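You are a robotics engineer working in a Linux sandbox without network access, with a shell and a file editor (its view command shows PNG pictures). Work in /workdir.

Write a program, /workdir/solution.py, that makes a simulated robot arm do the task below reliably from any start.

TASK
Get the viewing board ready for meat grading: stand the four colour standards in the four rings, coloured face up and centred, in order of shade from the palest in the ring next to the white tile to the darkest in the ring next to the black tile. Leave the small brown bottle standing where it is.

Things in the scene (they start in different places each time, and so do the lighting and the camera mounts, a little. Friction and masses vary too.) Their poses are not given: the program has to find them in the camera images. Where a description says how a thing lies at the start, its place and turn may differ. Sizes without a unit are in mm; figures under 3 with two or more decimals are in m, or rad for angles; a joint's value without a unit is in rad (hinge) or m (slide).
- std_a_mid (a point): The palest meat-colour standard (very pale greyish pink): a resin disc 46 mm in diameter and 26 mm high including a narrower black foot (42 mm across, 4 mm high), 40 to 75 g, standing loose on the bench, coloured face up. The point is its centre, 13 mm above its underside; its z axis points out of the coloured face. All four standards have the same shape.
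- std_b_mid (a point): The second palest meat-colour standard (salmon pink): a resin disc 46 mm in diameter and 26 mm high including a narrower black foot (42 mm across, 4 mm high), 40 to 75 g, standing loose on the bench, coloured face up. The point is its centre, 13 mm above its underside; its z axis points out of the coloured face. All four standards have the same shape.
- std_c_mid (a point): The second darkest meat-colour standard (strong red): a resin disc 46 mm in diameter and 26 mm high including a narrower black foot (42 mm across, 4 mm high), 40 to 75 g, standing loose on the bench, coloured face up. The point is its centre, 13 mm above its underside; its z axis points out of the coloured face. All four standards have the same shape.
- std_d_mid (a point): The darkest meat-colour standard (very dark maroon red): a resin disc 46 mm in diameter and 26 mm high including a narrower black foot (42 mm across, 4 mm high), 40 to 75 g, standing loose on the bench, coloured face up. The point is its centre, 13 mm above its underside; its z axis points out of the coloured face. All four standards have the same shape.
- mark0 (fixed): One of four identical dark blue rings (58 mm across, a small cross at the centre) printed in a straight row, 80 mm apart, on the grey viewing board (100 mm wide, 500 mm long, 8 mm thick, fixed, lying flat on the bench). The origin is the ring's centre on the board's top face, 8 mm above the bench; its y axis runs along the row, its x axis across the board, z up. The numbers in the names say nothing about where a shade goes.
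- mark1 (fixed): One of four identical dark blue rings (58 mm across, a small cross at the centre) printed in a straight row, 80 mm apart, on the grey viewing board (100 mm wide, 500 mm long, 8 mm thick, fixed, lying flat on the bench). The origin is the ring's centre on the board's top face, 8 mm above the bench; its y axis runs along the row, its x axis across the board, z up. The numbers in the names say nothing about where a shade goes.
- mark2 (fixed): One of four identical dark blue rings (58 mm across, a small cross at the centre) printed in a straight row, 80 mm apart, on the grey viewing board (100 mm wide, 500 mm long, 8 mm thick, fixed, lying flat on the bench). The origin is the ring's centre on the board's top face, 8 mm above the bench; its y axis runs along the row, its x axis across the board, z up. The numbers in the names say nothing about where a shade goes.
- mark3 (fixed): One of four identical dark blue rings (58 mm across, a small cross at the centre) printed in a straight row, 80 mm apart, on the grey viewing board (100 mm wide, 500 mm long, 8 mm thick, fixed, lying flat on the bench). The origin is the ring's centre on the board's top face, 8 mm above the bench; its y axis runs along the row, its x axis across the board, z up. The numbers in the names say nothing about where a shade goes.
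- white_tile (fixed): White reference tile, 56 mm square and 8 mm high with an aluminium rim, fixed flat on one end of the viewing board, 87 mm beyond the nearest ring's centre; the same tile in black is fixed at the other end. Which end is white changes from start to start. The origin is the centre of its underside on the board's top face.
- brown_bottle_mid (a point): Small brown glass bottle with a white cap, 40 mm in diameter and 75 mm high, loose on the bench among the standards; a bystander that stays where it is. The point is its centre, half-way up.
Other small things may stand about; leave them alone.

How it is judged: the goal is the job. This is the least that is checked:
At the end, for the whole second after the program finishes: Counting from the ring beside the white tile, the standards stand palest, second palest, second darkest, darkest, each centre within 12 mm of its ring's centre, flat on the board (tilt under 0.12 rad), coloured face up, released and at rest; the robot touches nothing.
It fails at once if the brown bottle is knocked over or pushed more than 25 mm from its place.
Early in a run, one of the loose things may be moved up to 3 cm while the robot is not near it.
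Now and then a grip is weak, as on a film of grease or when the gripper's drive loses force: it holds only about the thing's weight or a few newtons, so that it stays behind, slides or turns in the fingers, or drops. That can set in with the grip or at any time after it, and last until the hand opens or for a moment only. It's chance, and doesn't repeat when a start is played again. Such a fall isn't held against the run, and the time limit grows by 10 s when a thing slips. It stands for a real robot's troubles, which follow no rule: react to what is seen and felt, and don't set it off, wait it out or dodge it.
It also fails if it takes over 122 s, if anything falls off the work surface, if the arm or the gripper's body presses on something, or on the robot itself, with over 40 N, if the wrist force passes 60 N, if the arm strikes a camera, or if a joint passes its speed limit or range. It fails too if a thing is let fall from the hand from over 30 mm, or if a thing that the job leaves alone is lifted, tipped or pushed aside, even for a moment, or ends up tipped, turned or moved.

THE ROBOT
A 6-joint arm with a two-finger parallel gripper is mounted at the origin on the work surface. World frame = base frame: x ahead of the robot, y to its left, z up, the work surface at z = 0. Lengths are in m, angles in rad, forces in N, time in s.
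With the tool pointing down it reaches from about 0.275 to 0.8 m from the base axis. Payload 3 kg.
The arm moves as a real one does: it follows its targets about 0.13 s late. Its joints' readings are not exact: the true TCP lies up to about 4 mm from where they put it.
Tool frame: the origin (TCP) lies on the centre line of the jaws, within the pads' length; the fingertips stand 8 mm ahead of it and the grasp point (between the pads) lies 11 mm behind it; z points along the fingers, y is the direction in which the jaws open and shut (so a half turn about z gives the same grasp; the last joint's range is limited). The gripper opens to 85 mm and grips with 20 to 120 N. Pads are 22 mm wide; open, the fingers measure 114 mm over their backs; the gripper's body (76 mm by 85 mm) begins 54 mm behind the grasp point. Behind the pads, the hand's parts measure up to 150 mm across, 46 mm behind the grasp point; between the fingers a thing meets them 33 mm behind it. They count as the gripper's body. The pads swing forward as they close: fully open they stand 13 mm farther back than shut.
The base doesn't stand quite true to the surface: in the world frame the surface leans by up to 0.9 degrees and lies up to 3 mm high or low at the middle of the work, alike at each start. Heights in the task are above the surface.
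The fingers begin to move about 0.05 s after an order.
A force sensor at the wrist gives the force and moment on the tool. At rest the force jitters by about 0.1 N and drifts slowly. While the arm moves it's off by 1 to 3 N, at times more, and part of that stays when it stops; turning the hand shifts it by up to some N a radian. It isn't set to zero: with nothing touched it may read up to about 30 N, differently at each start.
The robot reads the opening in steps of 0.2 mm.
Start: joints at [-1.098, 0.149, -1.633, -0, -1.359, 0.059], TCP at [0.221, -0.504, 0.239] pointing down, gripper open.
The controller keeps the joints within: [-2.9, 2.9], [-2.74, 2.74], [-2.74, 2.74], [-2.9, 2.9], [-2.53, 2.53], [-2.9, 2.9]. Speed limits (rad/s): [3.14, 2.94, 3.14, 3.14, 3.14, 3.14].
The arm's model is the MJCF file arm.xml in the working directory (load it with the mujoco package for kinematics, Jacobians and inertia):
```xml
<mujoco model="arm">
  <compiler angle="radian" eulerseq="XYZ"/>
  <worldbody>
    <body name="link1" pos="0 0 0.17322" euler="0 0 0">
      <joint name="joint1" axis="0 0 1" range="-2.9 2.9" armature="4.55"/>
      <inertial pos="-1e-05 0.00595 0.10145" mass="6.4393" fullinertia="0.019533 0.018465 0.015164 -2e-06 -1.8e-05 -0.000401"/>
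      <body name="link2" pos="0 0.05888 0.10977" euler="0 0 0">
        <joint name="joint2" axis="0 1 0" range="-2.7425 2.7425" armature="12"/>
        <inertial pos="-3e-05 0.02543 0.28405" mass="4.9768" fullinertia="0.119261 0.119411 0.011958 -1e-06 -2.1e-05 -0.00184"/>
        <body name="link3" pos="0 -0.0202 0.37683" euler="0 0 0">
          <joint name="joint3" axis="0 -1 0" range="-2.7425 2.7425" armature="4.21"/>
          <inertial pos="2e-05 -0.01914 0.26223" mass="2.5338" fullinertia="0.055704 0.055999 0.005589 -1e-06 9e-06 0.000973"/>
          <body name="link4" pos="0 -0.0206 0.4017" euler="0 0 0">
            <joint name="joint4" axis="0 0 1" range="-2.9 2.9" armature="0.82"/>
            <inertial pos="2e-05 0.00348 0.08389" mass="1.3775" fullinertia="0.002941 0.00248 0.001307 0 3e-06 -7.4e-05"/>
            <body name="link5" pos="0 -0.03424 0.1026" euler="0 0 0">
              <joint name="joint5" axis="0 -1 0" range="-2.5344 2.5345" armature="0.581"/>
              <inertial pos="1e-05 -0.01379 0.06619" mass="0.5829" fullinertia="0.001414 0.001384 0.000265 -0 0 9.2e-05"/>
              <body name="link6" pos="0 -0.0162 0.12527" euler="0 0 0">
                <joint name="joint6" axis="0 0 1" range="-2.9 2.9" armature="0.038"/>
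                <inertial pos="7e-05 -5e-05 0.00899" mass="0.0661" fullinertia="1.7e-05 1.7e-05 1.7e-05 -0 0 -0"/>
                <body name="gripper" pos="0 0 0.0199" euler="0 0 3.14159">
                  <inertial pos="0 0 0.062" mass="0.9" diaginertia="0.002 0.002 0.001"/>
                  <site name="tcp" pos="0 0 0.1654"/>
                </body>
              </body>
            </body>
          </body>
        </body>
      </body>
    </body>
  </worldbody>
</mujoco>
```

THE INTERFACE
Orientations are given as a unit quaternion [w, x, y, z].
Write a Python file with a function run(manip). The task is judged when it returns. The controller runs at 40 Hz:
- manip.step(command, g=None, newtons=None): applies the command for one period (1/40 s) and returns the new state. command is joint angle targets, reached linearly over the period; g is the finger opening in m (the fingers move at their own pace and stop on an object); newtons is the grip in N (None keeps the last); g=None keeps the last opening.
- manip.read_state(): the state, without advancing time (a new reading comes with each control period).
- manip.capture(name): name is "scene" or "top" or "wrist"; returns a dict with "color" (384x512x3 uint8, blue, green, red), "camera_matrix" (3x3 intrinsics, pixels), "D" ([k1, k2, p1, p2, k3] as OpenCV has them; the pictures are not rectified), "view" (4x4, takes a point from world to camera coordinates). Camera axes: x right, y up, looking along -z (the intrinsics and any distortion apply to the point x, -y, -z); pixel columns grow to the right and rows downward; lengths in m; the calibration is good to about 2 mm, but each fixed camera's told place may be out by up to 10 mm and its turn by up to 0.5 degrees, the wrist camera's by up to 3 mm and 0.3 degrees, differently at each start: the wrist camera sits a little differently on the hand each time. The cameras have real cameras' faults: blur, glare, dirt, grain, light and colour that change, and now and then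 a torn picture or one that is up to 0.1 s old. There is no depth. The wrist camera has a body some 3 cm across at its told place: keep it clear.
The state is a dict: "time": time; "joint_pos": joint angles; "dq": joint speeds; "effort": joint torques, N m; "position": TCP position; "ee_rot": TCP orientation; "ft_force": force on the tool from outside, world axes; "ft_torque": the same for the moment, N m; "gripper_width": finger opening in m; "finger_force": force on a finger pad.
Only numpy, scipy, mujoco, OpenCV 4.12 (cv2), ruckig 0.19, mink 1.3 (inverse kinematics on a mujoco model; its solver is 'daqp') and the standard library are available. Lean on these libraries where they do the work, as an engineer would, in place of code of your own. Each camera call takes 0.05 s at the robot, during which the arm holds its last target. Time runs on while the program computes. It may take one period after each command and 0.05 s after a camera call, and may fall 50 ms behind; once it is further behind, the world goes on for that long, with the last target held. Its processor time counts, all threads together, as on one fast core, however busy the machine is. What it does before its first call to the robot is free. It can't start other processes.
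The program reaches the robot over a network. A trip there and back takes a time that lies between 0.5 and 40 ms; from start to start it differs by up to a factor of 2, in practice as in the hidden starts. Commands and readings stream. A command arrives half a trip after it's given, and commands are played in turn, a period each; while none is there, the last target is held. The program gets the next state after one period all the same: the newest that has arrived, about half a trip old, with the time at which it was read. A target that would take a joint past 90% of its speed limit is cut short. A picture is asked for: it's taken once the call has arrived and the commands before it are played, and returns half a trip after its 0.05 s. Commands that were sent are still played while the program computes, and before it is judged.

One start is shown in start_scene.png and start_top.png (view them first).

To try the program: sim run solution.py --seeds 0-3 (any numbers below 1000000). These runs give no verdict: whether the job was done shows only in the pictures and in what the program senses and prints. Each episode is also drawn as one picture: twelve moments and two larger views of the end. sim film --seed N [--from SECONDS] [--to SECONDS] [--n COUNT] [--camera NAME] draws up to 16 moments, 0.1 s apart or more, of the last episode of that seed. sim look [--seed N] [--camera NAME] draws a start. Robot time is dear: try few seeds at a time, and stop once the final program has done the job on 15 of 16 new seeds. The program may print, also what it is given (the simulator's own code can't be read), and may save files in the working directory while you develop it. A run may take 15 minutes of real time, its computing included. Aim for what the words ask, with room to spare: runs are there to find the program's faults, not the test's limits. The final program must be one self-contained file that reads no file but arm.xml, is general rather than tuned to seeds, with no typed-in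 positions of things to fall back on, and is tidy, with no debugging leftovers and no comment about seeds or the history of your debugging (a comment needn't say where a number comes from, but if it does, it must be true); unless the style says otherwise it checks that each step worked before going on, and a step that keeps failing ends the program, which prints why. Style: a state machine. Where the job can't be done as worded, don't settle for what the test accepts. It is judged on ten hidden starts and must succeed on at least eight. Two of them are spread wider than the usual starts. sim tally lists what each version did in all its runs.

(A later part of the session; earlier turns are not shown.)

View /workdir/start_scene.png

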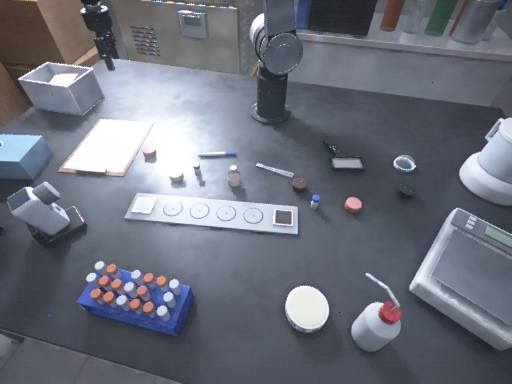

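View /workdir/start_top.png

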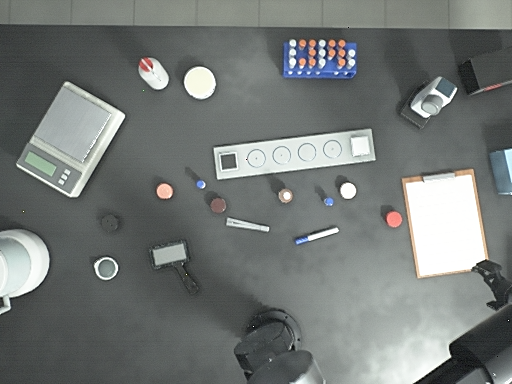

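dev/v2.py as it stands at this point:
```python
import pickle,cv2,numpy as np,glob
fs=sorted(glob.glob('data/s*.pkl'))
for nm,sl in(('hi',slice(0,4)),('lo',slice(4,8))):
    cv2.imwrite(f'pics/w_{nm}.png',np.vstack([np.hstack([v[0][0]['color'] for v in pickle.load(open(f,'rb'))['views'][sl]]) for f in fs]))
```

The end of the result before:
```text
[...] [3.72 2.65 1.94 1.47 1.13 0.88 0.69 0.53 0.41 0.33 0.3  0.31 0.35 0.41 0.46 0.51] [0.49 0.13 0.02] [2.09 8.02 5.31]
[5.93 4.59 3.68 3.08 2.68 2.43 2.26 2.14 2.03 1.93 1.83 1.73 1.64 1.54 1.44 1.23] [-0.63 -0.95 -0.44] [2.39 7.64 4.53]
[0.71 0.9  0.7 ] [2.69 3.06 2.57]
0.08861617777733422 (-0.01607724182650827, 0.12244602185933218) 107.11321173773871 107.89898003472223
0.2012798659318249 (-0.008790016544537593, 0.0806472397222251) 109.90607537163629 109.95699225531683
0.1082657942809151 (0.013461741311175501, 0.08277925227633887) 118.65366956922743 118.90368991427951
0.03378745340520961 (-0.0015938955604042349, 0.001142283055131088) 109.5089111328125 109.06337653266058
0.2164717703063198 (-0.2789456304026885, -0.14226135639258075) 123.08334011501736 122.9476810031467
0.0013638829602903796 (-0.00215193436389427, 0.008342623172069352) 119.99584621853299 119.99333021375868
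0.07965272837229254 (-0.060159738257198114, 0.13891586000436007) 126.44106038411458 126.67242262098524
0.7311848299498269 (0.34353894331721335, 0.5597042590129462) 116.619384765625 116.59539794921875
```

```bash
cd /workdir; cat > solution.py <<'E'
"""Stand four meat-colour standards in the rings of the viewing board, palest by the white tile.

All measuring is done with the wrist camera. A sweep over the bench finds the board and the
standards; each standard is then looked at closely, gripped from the side that is clear of its
neighbours, set down by touch and checked. `Job` is the state machine.
"""
from dataclasses import dataclass
from enum import Enum, auto

import cv2
import mink
import mujoco
import numpy as np
import ruckig
from scipy.optimize import least_squares
from scipy.spatial.transform import Rotation

cv2.setNumThreads(1)

# Sizes of the things, m.
DISC_RADIUS, DISC_HEIGHT = 0.023, 0.026
RING_RADIUS, RING_PITCH = 0.028, 0.080          # radius of the middle of the printed line
RING_OFFSETS = RING_PITCH * (np.arange(4) - 1.5)
TILE_OFFSET, TILE_HEIGHT = RING_OFFSETS[-1] + 0.087, 0.008
BOARD_LENGTH, BOARD_WIDTH, BOARD_HEIGHT = 0.500, 0.100, 0.008
SHADES = ("palest", "second palest", "second darkest", "darkest")

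# The robot.
PERIOD = 1 / 40
REACH = (0.28, 0.79)
OPENING, GRIP_FORCE = 0.066, 40.0
FINGER_THICKNESS, PAD_WIDTH, HAND_SPAN = 0.0145, 0.022, 0.150
GRIP_DEPTH = 0.012      # TCP below the coloured face; leaves the fingertips clear of the bench
TRAVEL_Z = 0.115        # TCP height at which a held standard clears the bottle
CONTACT_FORCE = 5.0
FINGER_ROW = 245        # the fingers show in the wrist picture below this row

# TCP poses (x, y, z, yaw) from which the wrist camera covers the space ahead of the robot.
SWEEPS = (
    [(0.46, y, 0.37, 0.0) for y in (-0.33, -0.11, 0.11, 0.33)]
    + [(0.62, y, 0.37, 0.0) for y in (0.20, -0.02, -0.24)],
    [(0.54, -0.36, 0.30, -0.6), (0.42, -0.20, 0.30, -0.4), (0.56, 0.00, 0.30, 0.0),
     (0.40, 0.05, 0.30, 0.0), (0.42, 0.25, 0.30, 0.4), (0.54, 0.36, 0.30, 0.6)],
)

CENTRED = 0.005         # a standard farther than this from its ring's centre is set again
MAX_TRIES = 4
TIME_LIMIT = 122.0


def heading(angle):
    """Horizontal unit vector(s) at the given angle(s)."""
    return np.stack([np.cos(angle), np.sin(angle), np.zeros_like(angle)], axis=-1)


def gap(a, b):
    """Horizontal distance between two points."""
    return float(np.hypot(a[0] - b[0], a[1] - b[1]))


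def raised(point, height):
    return np.asarray(point) + (0.0, 0.0, height)


def nearest_half_turn(yaw, reference):
    """The yaw giving the same grasp as `yaw` that lies nearest to `reference`."""
    return reference + (yaw - reference + np.pi / 2) % np.pi - np.pi / 2


# ---------------------------------------------------------------------------------- vision

class View:
    """The median of three wrist pictures taken from one pose, with the camera's geometry."""

    def __init__(self, shots):
        a, b, c = (shot["color"] for shot in shots)
        self.colour = np.maximum(np.minimum(a, b), np.minimum(np.maximum(a, b), c))
        self.matrix, self.distortion = shots[1]["camera_matrix"], shots[1]["D"]
        self.from_world = np.asarray(shots[1]["view"])
        self.eye = np.linalg.inv(self.from_world)[:3, 3]
        # Lightness, redness and blueness on a log scale, so that contrasts survive exposure.
        logs = np.log(cv2.GaussianBlur(self.colour.astype(np.float32), (0, 0), 0.8) + 20)
        self.tone = cv2.transform(logs, np.array([[1 / 3] * 3, [0, -1.5, 1.5], [0.7, -0.7, 0]]))

    def project(self, points):
        x, y, z = np.moveaxis(points @ self.from_world[:3, :3].T + self.from_world[:3, 3], -1, 0)
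        x, y = x / -z, y / z
        k1, k2, p1, p2, k3 = self.distortion
        r2 = x * x + y * y
        scale = 1 + r2 * (k1 + r2 * (k2 + r2 * k3))
        x, y = (x * scale + 2 * p1 * x * y + p2 * (r2 + 2 * x * x),
                y * scale + 2 * p2 * x * y + p1 * (r2 + 2 * y * y))
        return ((self.matrix[0, 0] * x + self.matrix[0, 2]).astype(np.float32),
                (self.matrix[1, 1] * y + self.matrix[1, 2]).astype(np.float32))

    def sample(self, points, image=None, last_row=FINGER_ROW):
        """Picture values at a 2-D array of world points, and which of them are in sight."""
        image = self.tone if image is None else image
        u, v = self.project(points)
        seen = (u > 1) & (u < image.shape[1] - 2) & (v > 1) & (v < last_row)
        return cv2.remap(image, u, v, cv2.INTER_LINEAR, borderMode=cv2.BORDER_REPLICATE), seen


def grid(centre, half_x, half_y, step):
    """World points on a level grid about `centre`; rows run along x and columns along y."""
    x, y = np.meshgrid(np.arange(-half_x, half_x + step / 2, step),
                       np.arange(-half_y, half_y + step / 2, step), indexing="ij")
    return np.asarray(centre) + np.stack([x, y, np.zeros_like(x)], axis=-1)


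def polar(centre, radii, count=48):
    """World points on level circles about `centre`, indexed [direction, radius]."""
    directions = heading(np.arange(count) * 2 * np.pi / count)
    return np.asarray(centre) + directions[:, None] * np.asarray(radii)[None, :, None]


def gradients(image):
    """Change per pixel down the rows and along the columns."""
    return (cv2.Sobel(image, cv2.CV_32F, 0, 1, scale=1 / 8),
            cv2.Sobel(image, cv2.CV_32F, 1, 0, scale=1 / 8))


def circle_scores(outline, radius):
    """Mean of outline(angle) round a circle of `radius` pixels, for every centre."""
    total, angles = 0.0, np.arange(12) * np.pi / 12
    for angle in angles:
        strength = outline(angle)
        for reach in (radius, -radius):
            shift = np.array([[1, 0, -reach * np.sin(angle)], [0, 1, -reach * np.cos(angle)]])
            total = total + cv2.warpAffine(strength, shift, strength.shape[::-1])
    return total / (2 * len(angles))


def peaks(points, scores, floor):
    """(point, score) of each local maximum above `floor`, best first."""
    found = (scores > floor) & (scores >= cv2.dilate(scores, np.ones((13, 13))))
    return sorted(zip(points[found], scores[found]), key=lambda peak: -peak[1])


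def face_colour(view, centre):
    """Median colour (blue, green, red) of a standard's face."""
    colours, _ = view.sample(polar(centre, (0.005, 0.011, 0.017), 16), view.colour)
    return np.median(colours.reshape(-1, 3), axis=0)


def is_standard(view, centre):
    """Whether the circle at `centre` has an even face that is pale or redder than its ground."""
    face, seen = view.sample(polar(centre, (0.003, 0.008, 0.013, 0.017), 16))
    ground, _ = view.sample(polar(centre, (0.035, 0.045), 16))
    face = face.reshape(-1, 3)
    tone = np.median(face, axis=0)
    lighter, redder, _ = tone - np.median(ground.reshape(-1, 3), axis=0)
    uneven = np.percentile(np.linalg.norm(face - tone, axis=1), 85)
    return seen.all() and uneven < 0.15 and (redder > 0.10 or lighter > 0.10)


def spot_discs(view, centre, half_x, half_y, step=0.002):
    """Standards' faces seen in the level patch about `centre`, as (point, score)."""
    points = grid(centre, half_x, half_y, step)
    tone, seen = view.sample(points)
    dx, dy = gradients(cv2.GaussianBlur(tone, (0, 0), 0.8))
    xx, xy, yy = (cv2.transform(p, np.ones((1, 3))) for p in (dx * dx, dx * dy, dy * dy))

    def outline(angle):
        c, s = float(np.cos(angle)), float(np.sin(angle))
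        across = c * c * xx + 2 * c * s * xy + s * s * yy
        along = xx + yy - across
        return seen * np.maximum(across - 3 * along, 0) / (xx + yy + 0.02 ** 2)

    scores = circle_scores(outline, DISC_RADIUS / step)
    return [peak for peak in peaks(points, scores, 0.45) if is_standard(view, peak[0])]


def spot_rings(view, centre, half_x, half_y, step=0.002):
    """Printed rings seen in the level patch about `centre`, as (point, score)."""
    points = grid(centre, half_x, half_y, step)
    tone, seen = view.sample(points)
    line = cv2.morphologyEx(tone[..., 0].copy(), cv2.MORPH_BLACKHAT, np.ones((5, 5)))
    line = seen * line / (line + 0.08)
    on, inside, outside = (circle_scores(lambda _: line, (RING_RADIUS + d) / step)
                           for d in (0.0, -0.008, 0.008))
    return peaks(points, on - np.maximum(inside, outside), 0.25)


def gather(views, spot, height):
    """Things that `spot` finds at one place in several views, as (point, summed score)."""
    groups = []
    for view in views:
        for point, score in spot(view, (view.eye[0] - 0.07, view.eye[1], height), 0.22, 0.38):
            near = [group for group in groups if gap(group[0][0], point) < 0.014]
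            if near:
                near[0].append((point, score))
            else:
                groups.append([(point, score)])
    merged = [(np.mean([p for p, _ in group], axis=0), sum(s for _, s in group))
              for group in groups]
    return sorted(merged, key=lambda thing: -thing[1])


def trace_outline(view, centre, radius, printed, span, last_row):
    """Points on a printed ring's line, or on the rim of a face where its side does not show."""
    radii = radius + np.arange(-span, span, 0.00025)
    points = polar(centre, radii)
    tone, seen = view.sample(points, last_row=last_row)
    usable = seen.all(axis=1)
    if printed:
        response = cv2.blur(-tone[..., 0], (5, 1))
    else:
        face, _ = view.sample(polar(centre, (0.008, 0.014), 16))
        contrast = np.linalg.norm(tone - np.median(face, axis=(0, 1)), axis=2)
        response = np.gradient(cv2.blur(contrast, (5, 1)), axis=1)
        usable &= (points[:, 0] - centre) @ (view.eye - centre) / radii[0] < radius
    return points[np.arange(len(points)), response.argmax(axis=1)][usable]


def fit_circle(views, guess, radius, printed=False, last_row=FINGER_ROW):
    """Centre of a level circle near `guess`, or None. Two views or more also give its height."""
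    centre = np.array(guess, dtype=float)
    for span in (0.008, 0.004):
        traces = [(view.eye, trace_outline(view, centre, radius, printed, span, last_row))
                  for view in views]
        traces = [(eye, points) for eye, points in traces if len(points) >= 20]
        if not traces:
            return None
        eyes = np.vstack([np.tile(eye, (len(points), 1)) for eye, points in traces])
        rays = np.vstack([points for _, points in traces]) - eyes
        height_weight = 0.05 if len(traces) > 1 else 100.0

        def misfit_mm(p):
            hits = eyes + rays * ((p[2] - eyes[:, 2]) / rays[:, 2])[:, None]
            radial = np.linalg.norm(hits[:, :2] - p[:2], axis=1) - p[3]
            return 1000 * np.r_[radial, height_weight * (p[2] - guess[2]), p[3] - radius]

        fit = least_squares(misfit_mm, np.r_[centre, radius], loss="soft_l1", f_scale=0.4,
                            x_scale=0.001, ftol=1e-4, max_nfev=20)
        centre = fit.x[:3]
    on_circle = np.mean(np.abs(fit.fun[:-2]) < 1.2)
    return centre if on_circle > 0.55 and abs(fit.x[3] - radius) < 0.0018 else None


@dataclass
class Board:
    """The ring centres, from the white tile's end to the black tile's."""
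    rings: np.ndarray

    @property
    def centre(self):
        return self.rings.mean(axis=0)

    @property
    def row_angle(self):
        x, y, _ = self.rings[-1] - self.rings[0]
        return np.arctan2(y, x)

    def distance(self, points):
        """How far points lie outside the board's outline; negative over the board."""
        along = np.abs((points - self.centre) @ heading(self.row_angle))
        across = np.abs((points - self.centre) @ heading(self.row_angle + np.pi / 2))
        return np.maximum(along - BOARD_LENGTH / 2, across - BOARD_WIDTH / 2)


def find_board(views):
    """The row of four rings with a pale tile at one end and a dark one at the other, or None."""
    spots = [point for point, _ in gather(views, spot_rings, BOARD_HEIGHT)[:10]]
    for first, last in ((a, b) for i, a in enumerate(spots) for b in spots[:i]):
        row = np.linspace(first, last, 4)
        if abs(gap(first, last) - 3 * RING_PITCH) > 0.012:
            continue
        if not all(min(gap(ring, spot) for spot in spots) < 0.008 for ring in row):
            continue
        rings = [fit_circle(views, ring, RING_RADIUS, printed=True) for ring in row]
        if any(ring is None for ring in rings):
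            continue
        board, lightness = Board(np.array(rings)), []
        for side in (-1, 1):
            tile = raised(board.centre + side * TILE_OFFSET * heading(board.row_angle), TILE_HEIGHT)
            samples = [view.sample(grid(tile, 0.012, 0.012, 0.004)) for view in views]
            lightness.append([np.median(tone[..., 0]) for tone, seen in samples if seen.all()])
        if all(lightness):
            contrast = np.median(lightness[0]) - np.median(lightness[1])
            if abs(contrast) > 0.2:
                return board if contrast > 0 else Board(board.rings[::-1])
    return None


def find_standards(views, board):
    """Face centres of the things that have a standard's size, height and look, best first."""
    bench = board.centre[2] - BOARD_HEIGHT
    faces = []
    for point, _ in gather(views, spot_discs, bench + DISC_HEIGHT)[:8]:
        face = fit_circle(views, point, DISC_RADIUS)
        if face is None or any(gap(face, other) < DISC_RADIUS for other in faces):
            continue
        base = bench + (BOARD_HEIGHT if board.distance(face) < 0 else 0.0)
        if abs(face[2] - base - DISC_HEIGHT) < 0.013:
            faces.append(face)
    return faces


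def shade_order(views, faces):
    """Indices of `faces` from the palest to the darkest."""
    colours = []
    for face in faces:
        seeing = [view for view in views if view.sample(polar(face, (0.017,), 16))[1].all()]
        seeing.sort(key=lambda view: gap(view.eye, face))     # glare is least from overhead
        colours.append(np.median([face_colour(view, face) for view in seeing[:3]], axis=0))
    _, green, red = np.transpose(colours)
    darkest = int(np.argmin(red))
    return [int(i) for i in np.argsort(-green / red) if i != darkest] + [darkest]


def clear_yaw(view, face, board, others, preferred):
    """The hand's yaw that keeps the fingers farthest from whatever stands round a standard.

    Seen from overhead, things keep their bearing from the standard whatever their height, so
    any sharp outline counts as an obstacle. The board is low and fixed, and counts for less.
    """
    points = grid(raised(face, -0.015), 0.10, 0.10, 0.001)
    tone, seen = view.sample(points)
    dx, dy = gradients(cv2.GaussianBlur(tone, (0, 0), 0.7))
    edges = np.sqrt((dx * dx + dy * dy).sum(axis=2))
    clutter = seen * np.clip((edges - 0.04) / 0.05, 0, 1)
    off_board = board.distance(points)
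    clutter[off_board < 0.005] = 0
    if board.distance(face) > 0:
        clutter[off_board < 0] = 0.01
    for other in others:
        clutter[np.linalg.norm((points - other)[..., :2], axis=2) < DISC_RADIUS] = 0.5
    offsets = points - face
    counted = (clutter > 0) & (np.linalg.norm(offsets[..., :2], axis=2) > DISC_RADIUS + 0.007)

    turns = np.radians(np.arange(-90, 90, 5))
    ahead = np.abs(offsets[counted] @ heading(preferred + turns).T)
    aside = np.abs(offsets[counted] @ heading(preferred + turns + np.pi / 2).T)

    def nearness(half_ahead, half_aside):
        outside = np.hypot(np.maximum(ahead - half_ahead, 0), np.maximum(aside - half_aside, 0))
        return np.exp(-outside / 0.006)

    risk = (nearness(PAD_WIDTH / 2, OPENING / 2 + FINGER_THICKNESS)
            + 0.1 * nearness(PAD_WIDTH, HAND_SPAN / 2))
    return preferred + turns[np.argmin(clutter[counted] @ risk + 0.3 * turns ** 2)]


# ---------------------------------------------------------------------------------- motion

class Arm:
    """Straight-line moves of the downward-pointing hand; a pose is (x, y, z, yaw)."""

    def __init__(self, manip):
        self.configuration = mink.Configuration(mujoco.MjModel.from_xml_path("arm.xml"))
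        self.task = mink.FrameTask("tcp", "site", position_cost=1.0, orientation_cost=1.0)
        self.manip = manip
        self.state = manip.read_state()
        self.configuration.update(self.state["joint_pos"])
        tool = self.tool_rotation()
        self.pose = np.r_[self.state["position"], np.arctan2(tool[1, 0], tool[0, 0])]
        self.opening = None

    @property
    def yaw(self):
        return self.pose[3]

    @property
    def width(self):
        return self.state["gripper_width"]

    def tool_rotation(self):
        return Rotation.from_quat(np.roll(self.state["ee_rot"], -1)).as_matrix()

    def step(self):
        rotation = mink.SO3.from_z_radians(self.yaw) @ mink.SO3.from_x_radians(np.pi)
        self.task.set_target(mink.SE3.from_rotation_and_translation(rotation, self.pose[:3]))
        for _ in range(2):
            velocity = mink.solve_ik(self.configuration, [self.task], PERIOD, "daqp", damping=1e-6)
            self.configuration.integrate_inplace(velocity, PERIOD)
        self.state = self.manip.step(self.configuration.q.copy(), self.opening, GRIP_FORCE)

    def wait(self, seconds):
        for _ in range(round(seconds / PERIOD)):
            self.step()

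    def path(self, point, yaw, speed):
        """Jerk-limited poses, one per period, from the present pose to the given one."""
        request, trajectory = ruckig.InputParameter(4), ruckig.Trajectory(4)
        request.current_position, request.target_position = self.pose, np.r_[point, yaw]
        request.max_velocity = [speed] * 3 + [1.8]
        request.max_acceleration = [1.2] * 3 + [6.0]
        request.max_jerk = [8.0] * 3 + [40.0]
        request.synchronization = ruckig.Synchronization.Phase
        ruckig.Ruckig(4).calculate(request, trajectory)
        for time in np.arange(PERIOD, trajectory.duration + PERIOD, PERIOD):
            yield np.array(trajectory.at_time(min(time, trajectory.duration))[0])

    def move(self, point, yaw, speed=0.45):
        """Move to `point`, or as near to it as the arm reaches."""
        radius = np.hypot(point[0], point[1])
        scale = np.clip(radius, *REACH) / radius
        for self.pose in self.path(np.multiply(point, (scale, scale, 1)), yaw, speed):
            self.step()

    def rise(self):
        if self.pose[2] < TRAVEL_Z:
            self.move(np.r_[self.pose[:2], TRAVEL_Z], self.yaw, speed=0.25)

    def lower(self, z, speed):
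        """Go down to height `z`, stopping at a touch; returns whether there was one."""
        rest = self.state["ft_force"][2]
        poses = list(self.path(np.r_[self.pose[:2], z], self.yaw, speed))
        for self.pose in poses + poses[-1:] * 4:
            self.step()
            if self.state["ft_force"][2] - rest > CONTACT_FORCE:
                self.pose = np.r_[self.pose[:2], self.state["position"][2] + 0.0003, self.yaw]
                self.wait(0.15)
                return True
        return False

    def set_fingers(self, opening):
        """Order an opening and wait until the fingers have stopped."""
        self.opening = opening
        self.wait(0.2)
        for _ in range(15):
            before = self.width
            self.wait(0.1)
            if abs(self.width - before) < 0.0005:
                break

    def holds_standard(self):
        return abs(self.width - 2 * DISC_RADIUS) < 0.005

    def look(self):
        self.wait(0.35)
        return View([self.manip.capture("wrist") for _ in range(3)])


# ---------------------------------------------------------------------------------- the job

class State(Enum):
    SURVEY = auto()
    CHOOSE = auto()
    INSPECT = auto()
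    SEARCH = auto()
    GRASP = auto()
    CARRY = auto()
    PLACE = auto()
    CHECK = auto()
    VERIFY = auto()
    DONE = auto()


class JobFailed(Exception):
    pass


class Job:
    """The state machine: each state's method does one step, checks it and names the next."""

    def __init__(self, manip):
        self.arm = Arm(manip)
        self.board = None
        self.camera_offset = None       # of the wrist camera from the TCP, in the tool frame
        self.faces = []                 # last known face centres, palest first
        self.placed = [False] * 4
        self.shade = None               # index of the standard being worked on
        self.failures = {}

    def run(self):
        steps = {State.SURVEY: self.survey, State.CHOOSE: self.choose,
                 State.INSPECT: self.inspect, State.SEARCH: self.search,
                 State.GRASP: self.grasp, State.CARRY: self.carry, State.PLACE: self.place,
                 State.CHECK: self.check, State.VERIFY: self.verify}
        state = State.SURVEY
        try:
            while state is not State.DONE:
                state = steps[state]()
            self.report("done: the four standards stand in their rings, in order of shade")
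        except JobFailed as failure:
            self.report(f"giving up: {failure}")
        self.arm.rise()
        self.arm.wait(0.3)

    def report(self, text):
        print(f"[{self.arm.state['time']:5.1f} s] {text}")

    def retry(self, state, problem):
        """Count a failed step and go on to `state`, unless that step keeps failing."""
        if self.shade is not None:
            problem = f"{SHADES[self.shade]} standard: {problem}"
        self.failures[problem] = self.failures.get(problem, 0) + 1
        if self.failures[problem] >= MAX_TRIES:
            raise JobFailed(f"{problem} ({MAX_TRIES} times)")
        self.report(problem)
        return state

    def look_from(self, eye, yaw):
        """Look with the wrist camera at `eye`."""
        ahead, aside, below = self.camera_offset
        tcp = raised(eye - ahead * heading(yaw) + aside * heading(yaw + np.pi / 2), below)
        self.arm.move(np.r_[tcp[:2], max(tcp[2], TRAVEL_Z)], yaw)
        return self.arm.look()

    def sweep(self, poses):
        views = []
        for *point, yaw in poses:
            self.arm.move(point, yaw)
            views.append(self.arm.look())
        return views

    def other_faces(self):
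        return [face for shade, face in enumerate(self.faces) if shade != self.shade]

    def spot_own(self, view, half_size):
        """The face near the current standard's last known place that is not another's."""
        for point, _ in spot_discs(view, self.faces[self.shade], half_size, half_size):
            if all(gap(point, other) > 1.5 * DISC_RADIUS for other in self.other_faces()):
                return fit_circle([view], point, DISC_RADIUS)
        return None

    def survey(self):
        """Find the board and the standards, and rank the standards by shade."""
        views = []
        for poses in SWEEPS:
            views += self.sweep(poses)
            self.board = find_board(views)
            faces = find_standards(views, self.board)[:4] if self.board else []
            if len(faces) == 4:
                self.faces = [faces[i] for i in shade_order(views, faces)]
                self.camera_offset = (self.arm.tool_rotation().T
                                      @ (views[-1].eye - self.arm.state["position"]))
                return State.CHOOSE
        return self.retry(State.SURVEY, "board or standards not found")

    def choose(self):
        """Take the nearest standard that is not yet in its ring."""
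        waiting = [shade for shade in range(4) if not self.placed[shade]]
        if not waiting:
            self.shade = None
            return State.VERIFY
        self.shade = min(waiting, key=lambda shade: gap(self.faces[shade], self.arm.pose))
        return State.INSPECT

    def inspect(self):
        """Look at the standard from overhead to choose the grasp, then measure it in stereo."""
        face = self.faces[self.shade]
        outward = np.arctan2(face[1], face[0])
        for _ in range(2):
            overhead = self.look_from(raised(face + 0.025 * heading(outward), 0.30), outward)
            aimed_at, face = face, self.spot_own(overhead, 0.10)
            if face is None:
                return self.retry(State.SEARCH, "not where it was")
            self.faces[self.shade] = face
            if gap(face, aimed_at) < 0.02:
                break
        yaw = clear_yaw(overhead, face, self.board, self.other_faces(), outward)
        views = [self.look_from(raised(face + 0.01 * heading(yaw), 0.22), yaw)]
        self.arm.move(np.r_[face[:2], TRAVEL_Z], yaw)
        views.append(self.arm.look())
        face = fit_circle(views, face, DISC_RADIUS)
        if face is None:
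            return self.retry(State.INSPECT, "could not be measured")
        self.faces[self.shade] = face
        return State.GRASP

    def search(self):
        """Look for a lost standard: first round its last known place, then everywhere."""
        last = self.faces[self.shade]
        nearby = [(last[0] + 0.03, last[1] + side, 0.33, 0.0) for side in (-0.08, 0.08)]
        for poses in (nearby, *SWEEPS):
            for face in find_standards(self.sweep(poses), self.board):
                if all(gap(face, other) > 1.5 * DISC_RADIUS for other in self.other_faces()):
                    self.faces[self.shade] = face
                    return State.INSPECT
        raise JobFailed(f"the {SHADES[self.shade]} standard is nowhere to be seen face up")

    def grasp(self):
        """Lower the fingers round the standard, close them and lift it."""
        arm, face = self.arm, self.faces[self.shade]
        arm.opening = OPENING
        arm.move(raised(face, 0.025), arm.yaw, speed=0.2)
        arm.wait(0.15)
        if arm.lower(face[2] - GRIP_DEPTH, speed=0.04):
            arm.rise()
            return self.retry(State.INSPECT, "the fingers met something on the way down")
        arm.set_fingers(0.0)
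        if arm.holds_standard():
            self.held_face = face - arm.state["position"]
            arm.rise()
            if arm.holds_standard():
                return State.CARRY
        arm.set_fingers(OPENING)
        arm.rise()
        return self.retry(State.INSPECT, "the grip did not hold")

    def carry(self):
        """Bring the standard over its ring, the jaws across the board."""
        arm, ring = self.arm, self.board.rings[self.shade]
        yaw = nearest_half_turn(self.board.row_angle, arm.yaw)
        lost = False
        for arm.pose in arm.path(np.r_[(ring - 0.035 * heading(yaw))[:2], TRAVEL_Z], yaw, 0.3):
            arm.step()
            if not lost:
                self.faces[self.shade][:2] = arm.state["position"][:2]
                lost = not arm.holds_standard()
        if lost:
            arm.set_fingers(OPENING)
            return self.retry(State.INSPECT, "slipped out of the fingers")
        return State.PLACE

    def place(self):
        """Line the standard up with its ring, set it down by touch and let go."""
        arm = self.arm
        view = arm.look()
        ring = fit_circle([view], self.board.rings[self.shade], RING_RADIUS, printed=True)
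        if ring is None:
            ring = self.board.rings[self.shade]
        tcp = arm.state["position"]
        held = fit_circle([view], raised(tcp, self.held_face[2]), DISC_RADIUS, last_row=350)
        print('   held', None if held is None else (held - tcp) * 1e3, 'ring', (ring - self.board.rings[self.shade]) * 1e3)
        offset = np.r_[0, 0, self.held_face[2]] if held is None else held - tcp
        seat = raised(ring, DISC_HEIGHT) - offset
        self.ring = ring
        arm.move(np.r_[seat[:2], TRAVEL_Z - 0.02], arm.yaw)
        arm.move(raised(seat, 0.025), arm.yaw, speed=0.2)
        arm.wait(0.15)
        touched = arm.holds_standard() and (arm.lower(seat[2] + 0.005, speed=0.03)
                                            or arm.lower(seat[2] - 0.012, speed=0.01))
        print('   touch', touched, (arm.state['position'] - seat) * 1e3)
        arm.set_fingers(OPENING)
        arm.rise()
        self.faces[self.shade] = raised(ring, DISC_HEIGHT)
        return State.CHECK

    def check(self):
        """See that the released standard stands face up in the centre of its ring."""
        view = self.look_from(raised(self.ring + 0.01 * heading(self.arm.yaw), 0.24), self.arm.yaw)
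        face = self.spot_own(view, 0.07)
        if face is None:
            return self.retry(State.SEARCH, "not in its ring after release")
        print('   check', (face - self.ring) * 1e3)
        self.faces[self.shade] = face
        if gap(face, self.ring) > CENTRED:
            return self.retry(State.INSPECT, "off centre")
        self.placed[self.shade] = True
        self.report(f"{SHADES[self.shade]} standard set {1000 * gap(face, self.ring):.1f} mm "
                    "from its ring's centre")
        return State.CHOOSE

    def verify(self):
        """See the whole row in one picture: all four still in their rings, and in order."""
        view = self.look_from(raised(self.board.centre + 0.05 * heading(0.0), 0.40), 0.0)
        for shade, ring in enumerate(self.board.rings):
            face = fit_circle([view], raised(ring, DISC_HEIGHT), DISC_RADIUS)
            print('   final', None if face is None else (face - ring) * 1e3)
            self.placed[shade] = face is not None and gap(face, ring) < CENTRED + 0.003
        if not all(self.placed):
            return self.retry(State.CHOOSE, "a standard is no longer centred in its ring")
        if shade_order([view], self.faces) != [0, 1, 2, 3]:
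            raise JobFailed("the row does not look to be in order of shade")
        return State.DONE


def run(manip):
    Job(manip).run()
E
cat > dev/t1.py <<'E'
import sys,pickle,glob,time; sys.path.insert(0,'.')
from solution import *
np.set_printoptions(precision=1,suppress=True,linewidth=170)
for f in sorted(glob.glob('data/s*.pkl')):
    d=pickle.load(open(f,'rb'))
    V=[View([v[0][0],v[0][1],v[0][1]]) for v in d['views']]
    t=time.process_time()
    b=find_board(V[:4]); t1=time.process_time()
    print('rings',[(p*1e3,round(float(s),2)) for p,s in gather(V[:4],spot_rings,.008)])
    print(b and b.rings*1e3, t1-t)
    if b is None: continue
    print('discs',[(p*1e3,round(float(s),2)) for p,s in gather(V[:4],spot_discs,.026)])
    t=time.process_time();F=find_standards(V[:4],b);print(time.process_time()-t)
    for i in shade_order(V[:4],F):
        c=fit_circle(V[4:],F[i],DISC_RADIUS)
        print(F[i]*1e3,None if c is None else c*1e3,[face_colour(v,F[i]) for v in V if v.sample(polar(F[i],(.017,)))[1].all()])
E
python dev/t1.py
```

```text
rings [(array([ 645.9, -104.6,    8. ]), 2.08), (array([ 634.6, -183.3,    8. ]), 2.05), (array([656.6, -24.6,   8. ]), 1.83), (array([666.8,  54.3,   8. ]), 1.79), (array([472.1, -40.3,   8. ]), 0.95), (array([518.7,  48.6,   8. ]), 0.55), (array([420.1,  28.9,   8. ]), 0.53), (array([ 357.4, -361.8,    8. ]), 0.29)]
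[[ 667.2   54.6    6. ]
 [ 656.7  -24.8    6. ]
 [ 645.7 -104.1    6.5]
 [ 634.5 -183.5    6.9]] 0.5214334890000001
discs [(array([517.5,  49.7,  26. ]), 2.86), (array([477.2, -40.6,  26. ]), 2.78), (array([424.6,  31.4,  26. ]), 1.81)]
0.2346686309999999
[517.   49.   22.5] [518.5  48.9  22.5] [array([253., 254., 254.]), array([253., 254., 254.]), array([231. , 240. , 243.5]), array([255., 255., 255.])]
[475.6 -39.4  20.9] [476.5 -39.4  21.2] [array([ 80. ,  84. , 170.5]), array([116., 122., 229.]), array([110., 116., 228.]), array([120., 126., 240.]), array([139., 147., 251.])]
rings [(array([590.9,   2.3,   8. ]), 2.52), (array([598.8,  81.7,   8. ]), 1.96), (array([583.2, -78.6,   8. ]), 1.92), (array([ 574.6, -156.6,    8. ]), 1.91), (array([466.1, 173. ,   8. ]), 1.3), (array([451.1, 297.9,   8. ]), 0.66), (array([446.1,  25.9,   8. ]), 0.55), (array([ 422.1, -179.2,    8. ]), 0.28)]
[[ 598.7   81.5    4.6]
 [ 591.     1.9    5.6]
 [ 583.1  -77.9    5.6]
 [ 574.9 -157.7    5.2]] 0.25151097
discs [(array([ 423.2, -181.3,   26. ]), 2.9), (array([470.1, 172.3,  26. ]), 2.44), (array([448.1,  27.7,  26. ]), 1.94), (array([453.1, 297.9,  26. ]), 1.94)]
0.20216357299999999
[ 422.  -182.8   21.5] None [array([232.5, 239. , 248. ]), array([247., 251., 254.]), array([252., 254., 255.]), array([254. , 254.5, 255. ])]
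[452.6 297.8  21.5] [453.4 295.9  21.5] [array([215., 229., 255.]), array([188., 205., 252.]), array([234.5, 245. , 255. ])]
[468.8 172.7  21. ] [469.9 171.6  20.6] [array([ 78.,  78., 103.]), array([112., 112., 142.]), array([ 90.,  90., 114.]), array([118.5, 118. , 150.5]), array([ 94.,  95., 125.])]
rings [(array([674.8,  83. ,   8. ]), 1.68), (array([667.5, 161.7,   8. ]), 1.61), (array([682.6,   2.7,   8. ]), 1.57), (array([689.2, -77. ,   8. ]), 1.05), (array([518.8,  95.7,   8. ]), 0.98), (array([ 462.2, -104.8,    8. ]), 0.31), (array([408.1, 359. ,   8. ]), 0.31), (array([ 426.2, -235.2,    8. ]), 0.25)]
None 0.24136357200000003
rings [(array([559.4,   0.3,   8. ]), 2.72), (array([578.8, 159. ,   8. ]), 2.02), (array([569.5,  79. ,   8. ]), 1.96), (array([550.6, -79.9,   8. ]), 1.92), (array([462.1, 121.7,   8. ]), 1.04), (array([476.1, 312.9,   8. ]), 0.82), (array([395.1,  -5.1,   8. ]), 0.54), (array([ 411.4, -337.8,    8. ]), 0.32), (array([ 394.1, -111.2,    8. ]), 0.28), (array([ 400.2, -130.8,    8. ]), 0.27)]
[[578.6 158.8   3.9]
 [568.8  79.3   3.7]
 [559.3  -0.2   4.2]
 [549.8 -79.7   4.5]] 0.27933749600000013
discs [(array([465.5, 121. ,  26. ]), 2.77), (array([ 402.8, -131.3,   26. ]), 1.96), (array([ 413.8, -335.3,   26. ]), 1.92), (array([399.5,  -1.7,  26. ]), 1.81), (array([478.1, 311.9,  26. ]), 1.67)]
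0.26113773400000007
[ 400.1 -130.3   20. ] None [array([176. , 189.5, 197.5]), array([240., 247., 250.]), array([196. , 210.5, 216. ])]
[ 412.8 -336.4   20.7] None [array([163., 181., 238.]), array([213., 231., 255.])]
[477.5 312.3  19. ] [479.3 312.   19. ] [array([106., 108., 136.]), array([104., 106., 130.]), array([117., 120., 150.])]
[463.7 121.6  19.9] [464.6 120.7  19.5] [array([115., 123., 236.]), array([121., 128., 236.]), array([ 99., 105., 212.]), array([123.5, 131. , 242. ]), array([129., 137., 249.])]
[393.4  -5.   28.9] None [array([ 79.5,  88. , 100. ]), array([101. , 110. , 123.5])]
rings [(array([656.9,  18.8,   8. ]), 2.22), (array([651.9, -61.3,   8. ]), 1.92), (array([666.1, 178.3,   8. ]), 1.88), (array([661.5,  98.3,   8. ]), 1.87), (array([462.8, 175. ,   8. ]), 1.13), (array([ 436.8, -163.3,    8. ]), 0.73), (array([ 496.8, -239.5,    8. ]), 0.63), (array([420.2,  -2. ,   8. ]), 0.56), (array([440.1, 365. ,   8. ]), 0.33)]
[[667.2 178.3   5.5]
 [661.9  98.4   5.4]
 [657.3  18.5   5.8]
 [652.8 -61.5   6.1]] 0.2659414379999996
discs [(array([ 439.9, -162.6,   26. ]), 2.73), (array([466.1, 173. ,  26. ]), 2.21), (array([ 498.8, -241.3,   26. ]), 1.94), (array([443.1, 363.9,  26. ]), 1.92)]
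0.2534080620000001
[ 498.6 -241.9   23.3] [ 499.1 -242.9   23.3] [array([205., 217., 232.]), array([208., 219., 234.]), array([220., 229., 242.])]
[442.1 365.2  19.8] [442.7 364.3  19.8] [array([162., 175., 237.]), array([160., 175., 241.]), array([163., 177., 239.])]
[ 438.8 -163.4   22.5] [ 440.2 -164.6   22.5] [array([ 95.5,  99. , 207. ]), array([ 90.,  94., 212.]), array([ 78.,  82., 191.]), array([ 96., 100., 220.])]
[464.8 174.3  20.2] [466.  172.6  23.1] [array([107. , 107.5, 127.5]), array([ 90.,  90., 113.]), array([ 74.,  75., 102.]), array([ 76.5,  77. , 105. ]), array([ 99., 100., 122.])]
rings [(array([621.4,  27.3,   8. ]), 2.46), (array([623.5, 107. ,   8. ]), 2.04), (array([618.6, -52.6,   8. ]), 2.02), (array([ 616.6, -133.3,    8. ]), 1.95), (array([ 493.2, -171. ,    8. ]), 0.75), (array([ 521.4, -295.8,    8. ]), 0.37), (array([550.1, 397. ,   8. ]), 0.35), (array([434.1, 224.8,   8. ]), 0.27)]
[[ 616.2 -133.4    9. ]
 [ 619.   -53.3    9.4]
 [ 621.3   26.9    8.5]
 [ 623.8  106.9    8.4]] 0.2661656939999997
discs [(array([ 496.6, -165.9,   26. ]), 2.34), (array([ 522.8, -295.3,   26. ]), 1.92), (array([435.1, 225.9,  26. ]), 1.88), (array([549.1, 392.9,  26. ]), 1.82), (array([452.2, 233.2,  26. ]), 0.9), (array([426.1,  27. ,  26. ]), 0.59)]
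0.37015530800000107
[433.8 225.1  23.5] [434.9 223.8  23.5] [array([144.5, 145. , 151.5]), array([246., 249., 252.]), array([247., 249., 252.]), array([254., 254., 255.])]
[550.8 394.   25.3] None [array([178. , 191.5, 244.5]), array([206., 219., 253.])]
[ 522.1 -295.7   24.5] [ 523.  -297.3   24.5] [array([100., 102., 212.]), array([114., 115., 221.]), array([139., 141., 250.])]
[ 496.4 -165.8   25.2] [ 497.9 -167.6   25.2] [array([96. , 90.5, 99. ]), array([101.,  98., 116.]), array([132.5, 131. , 151. ]), array([113., 110., 137.])]
```

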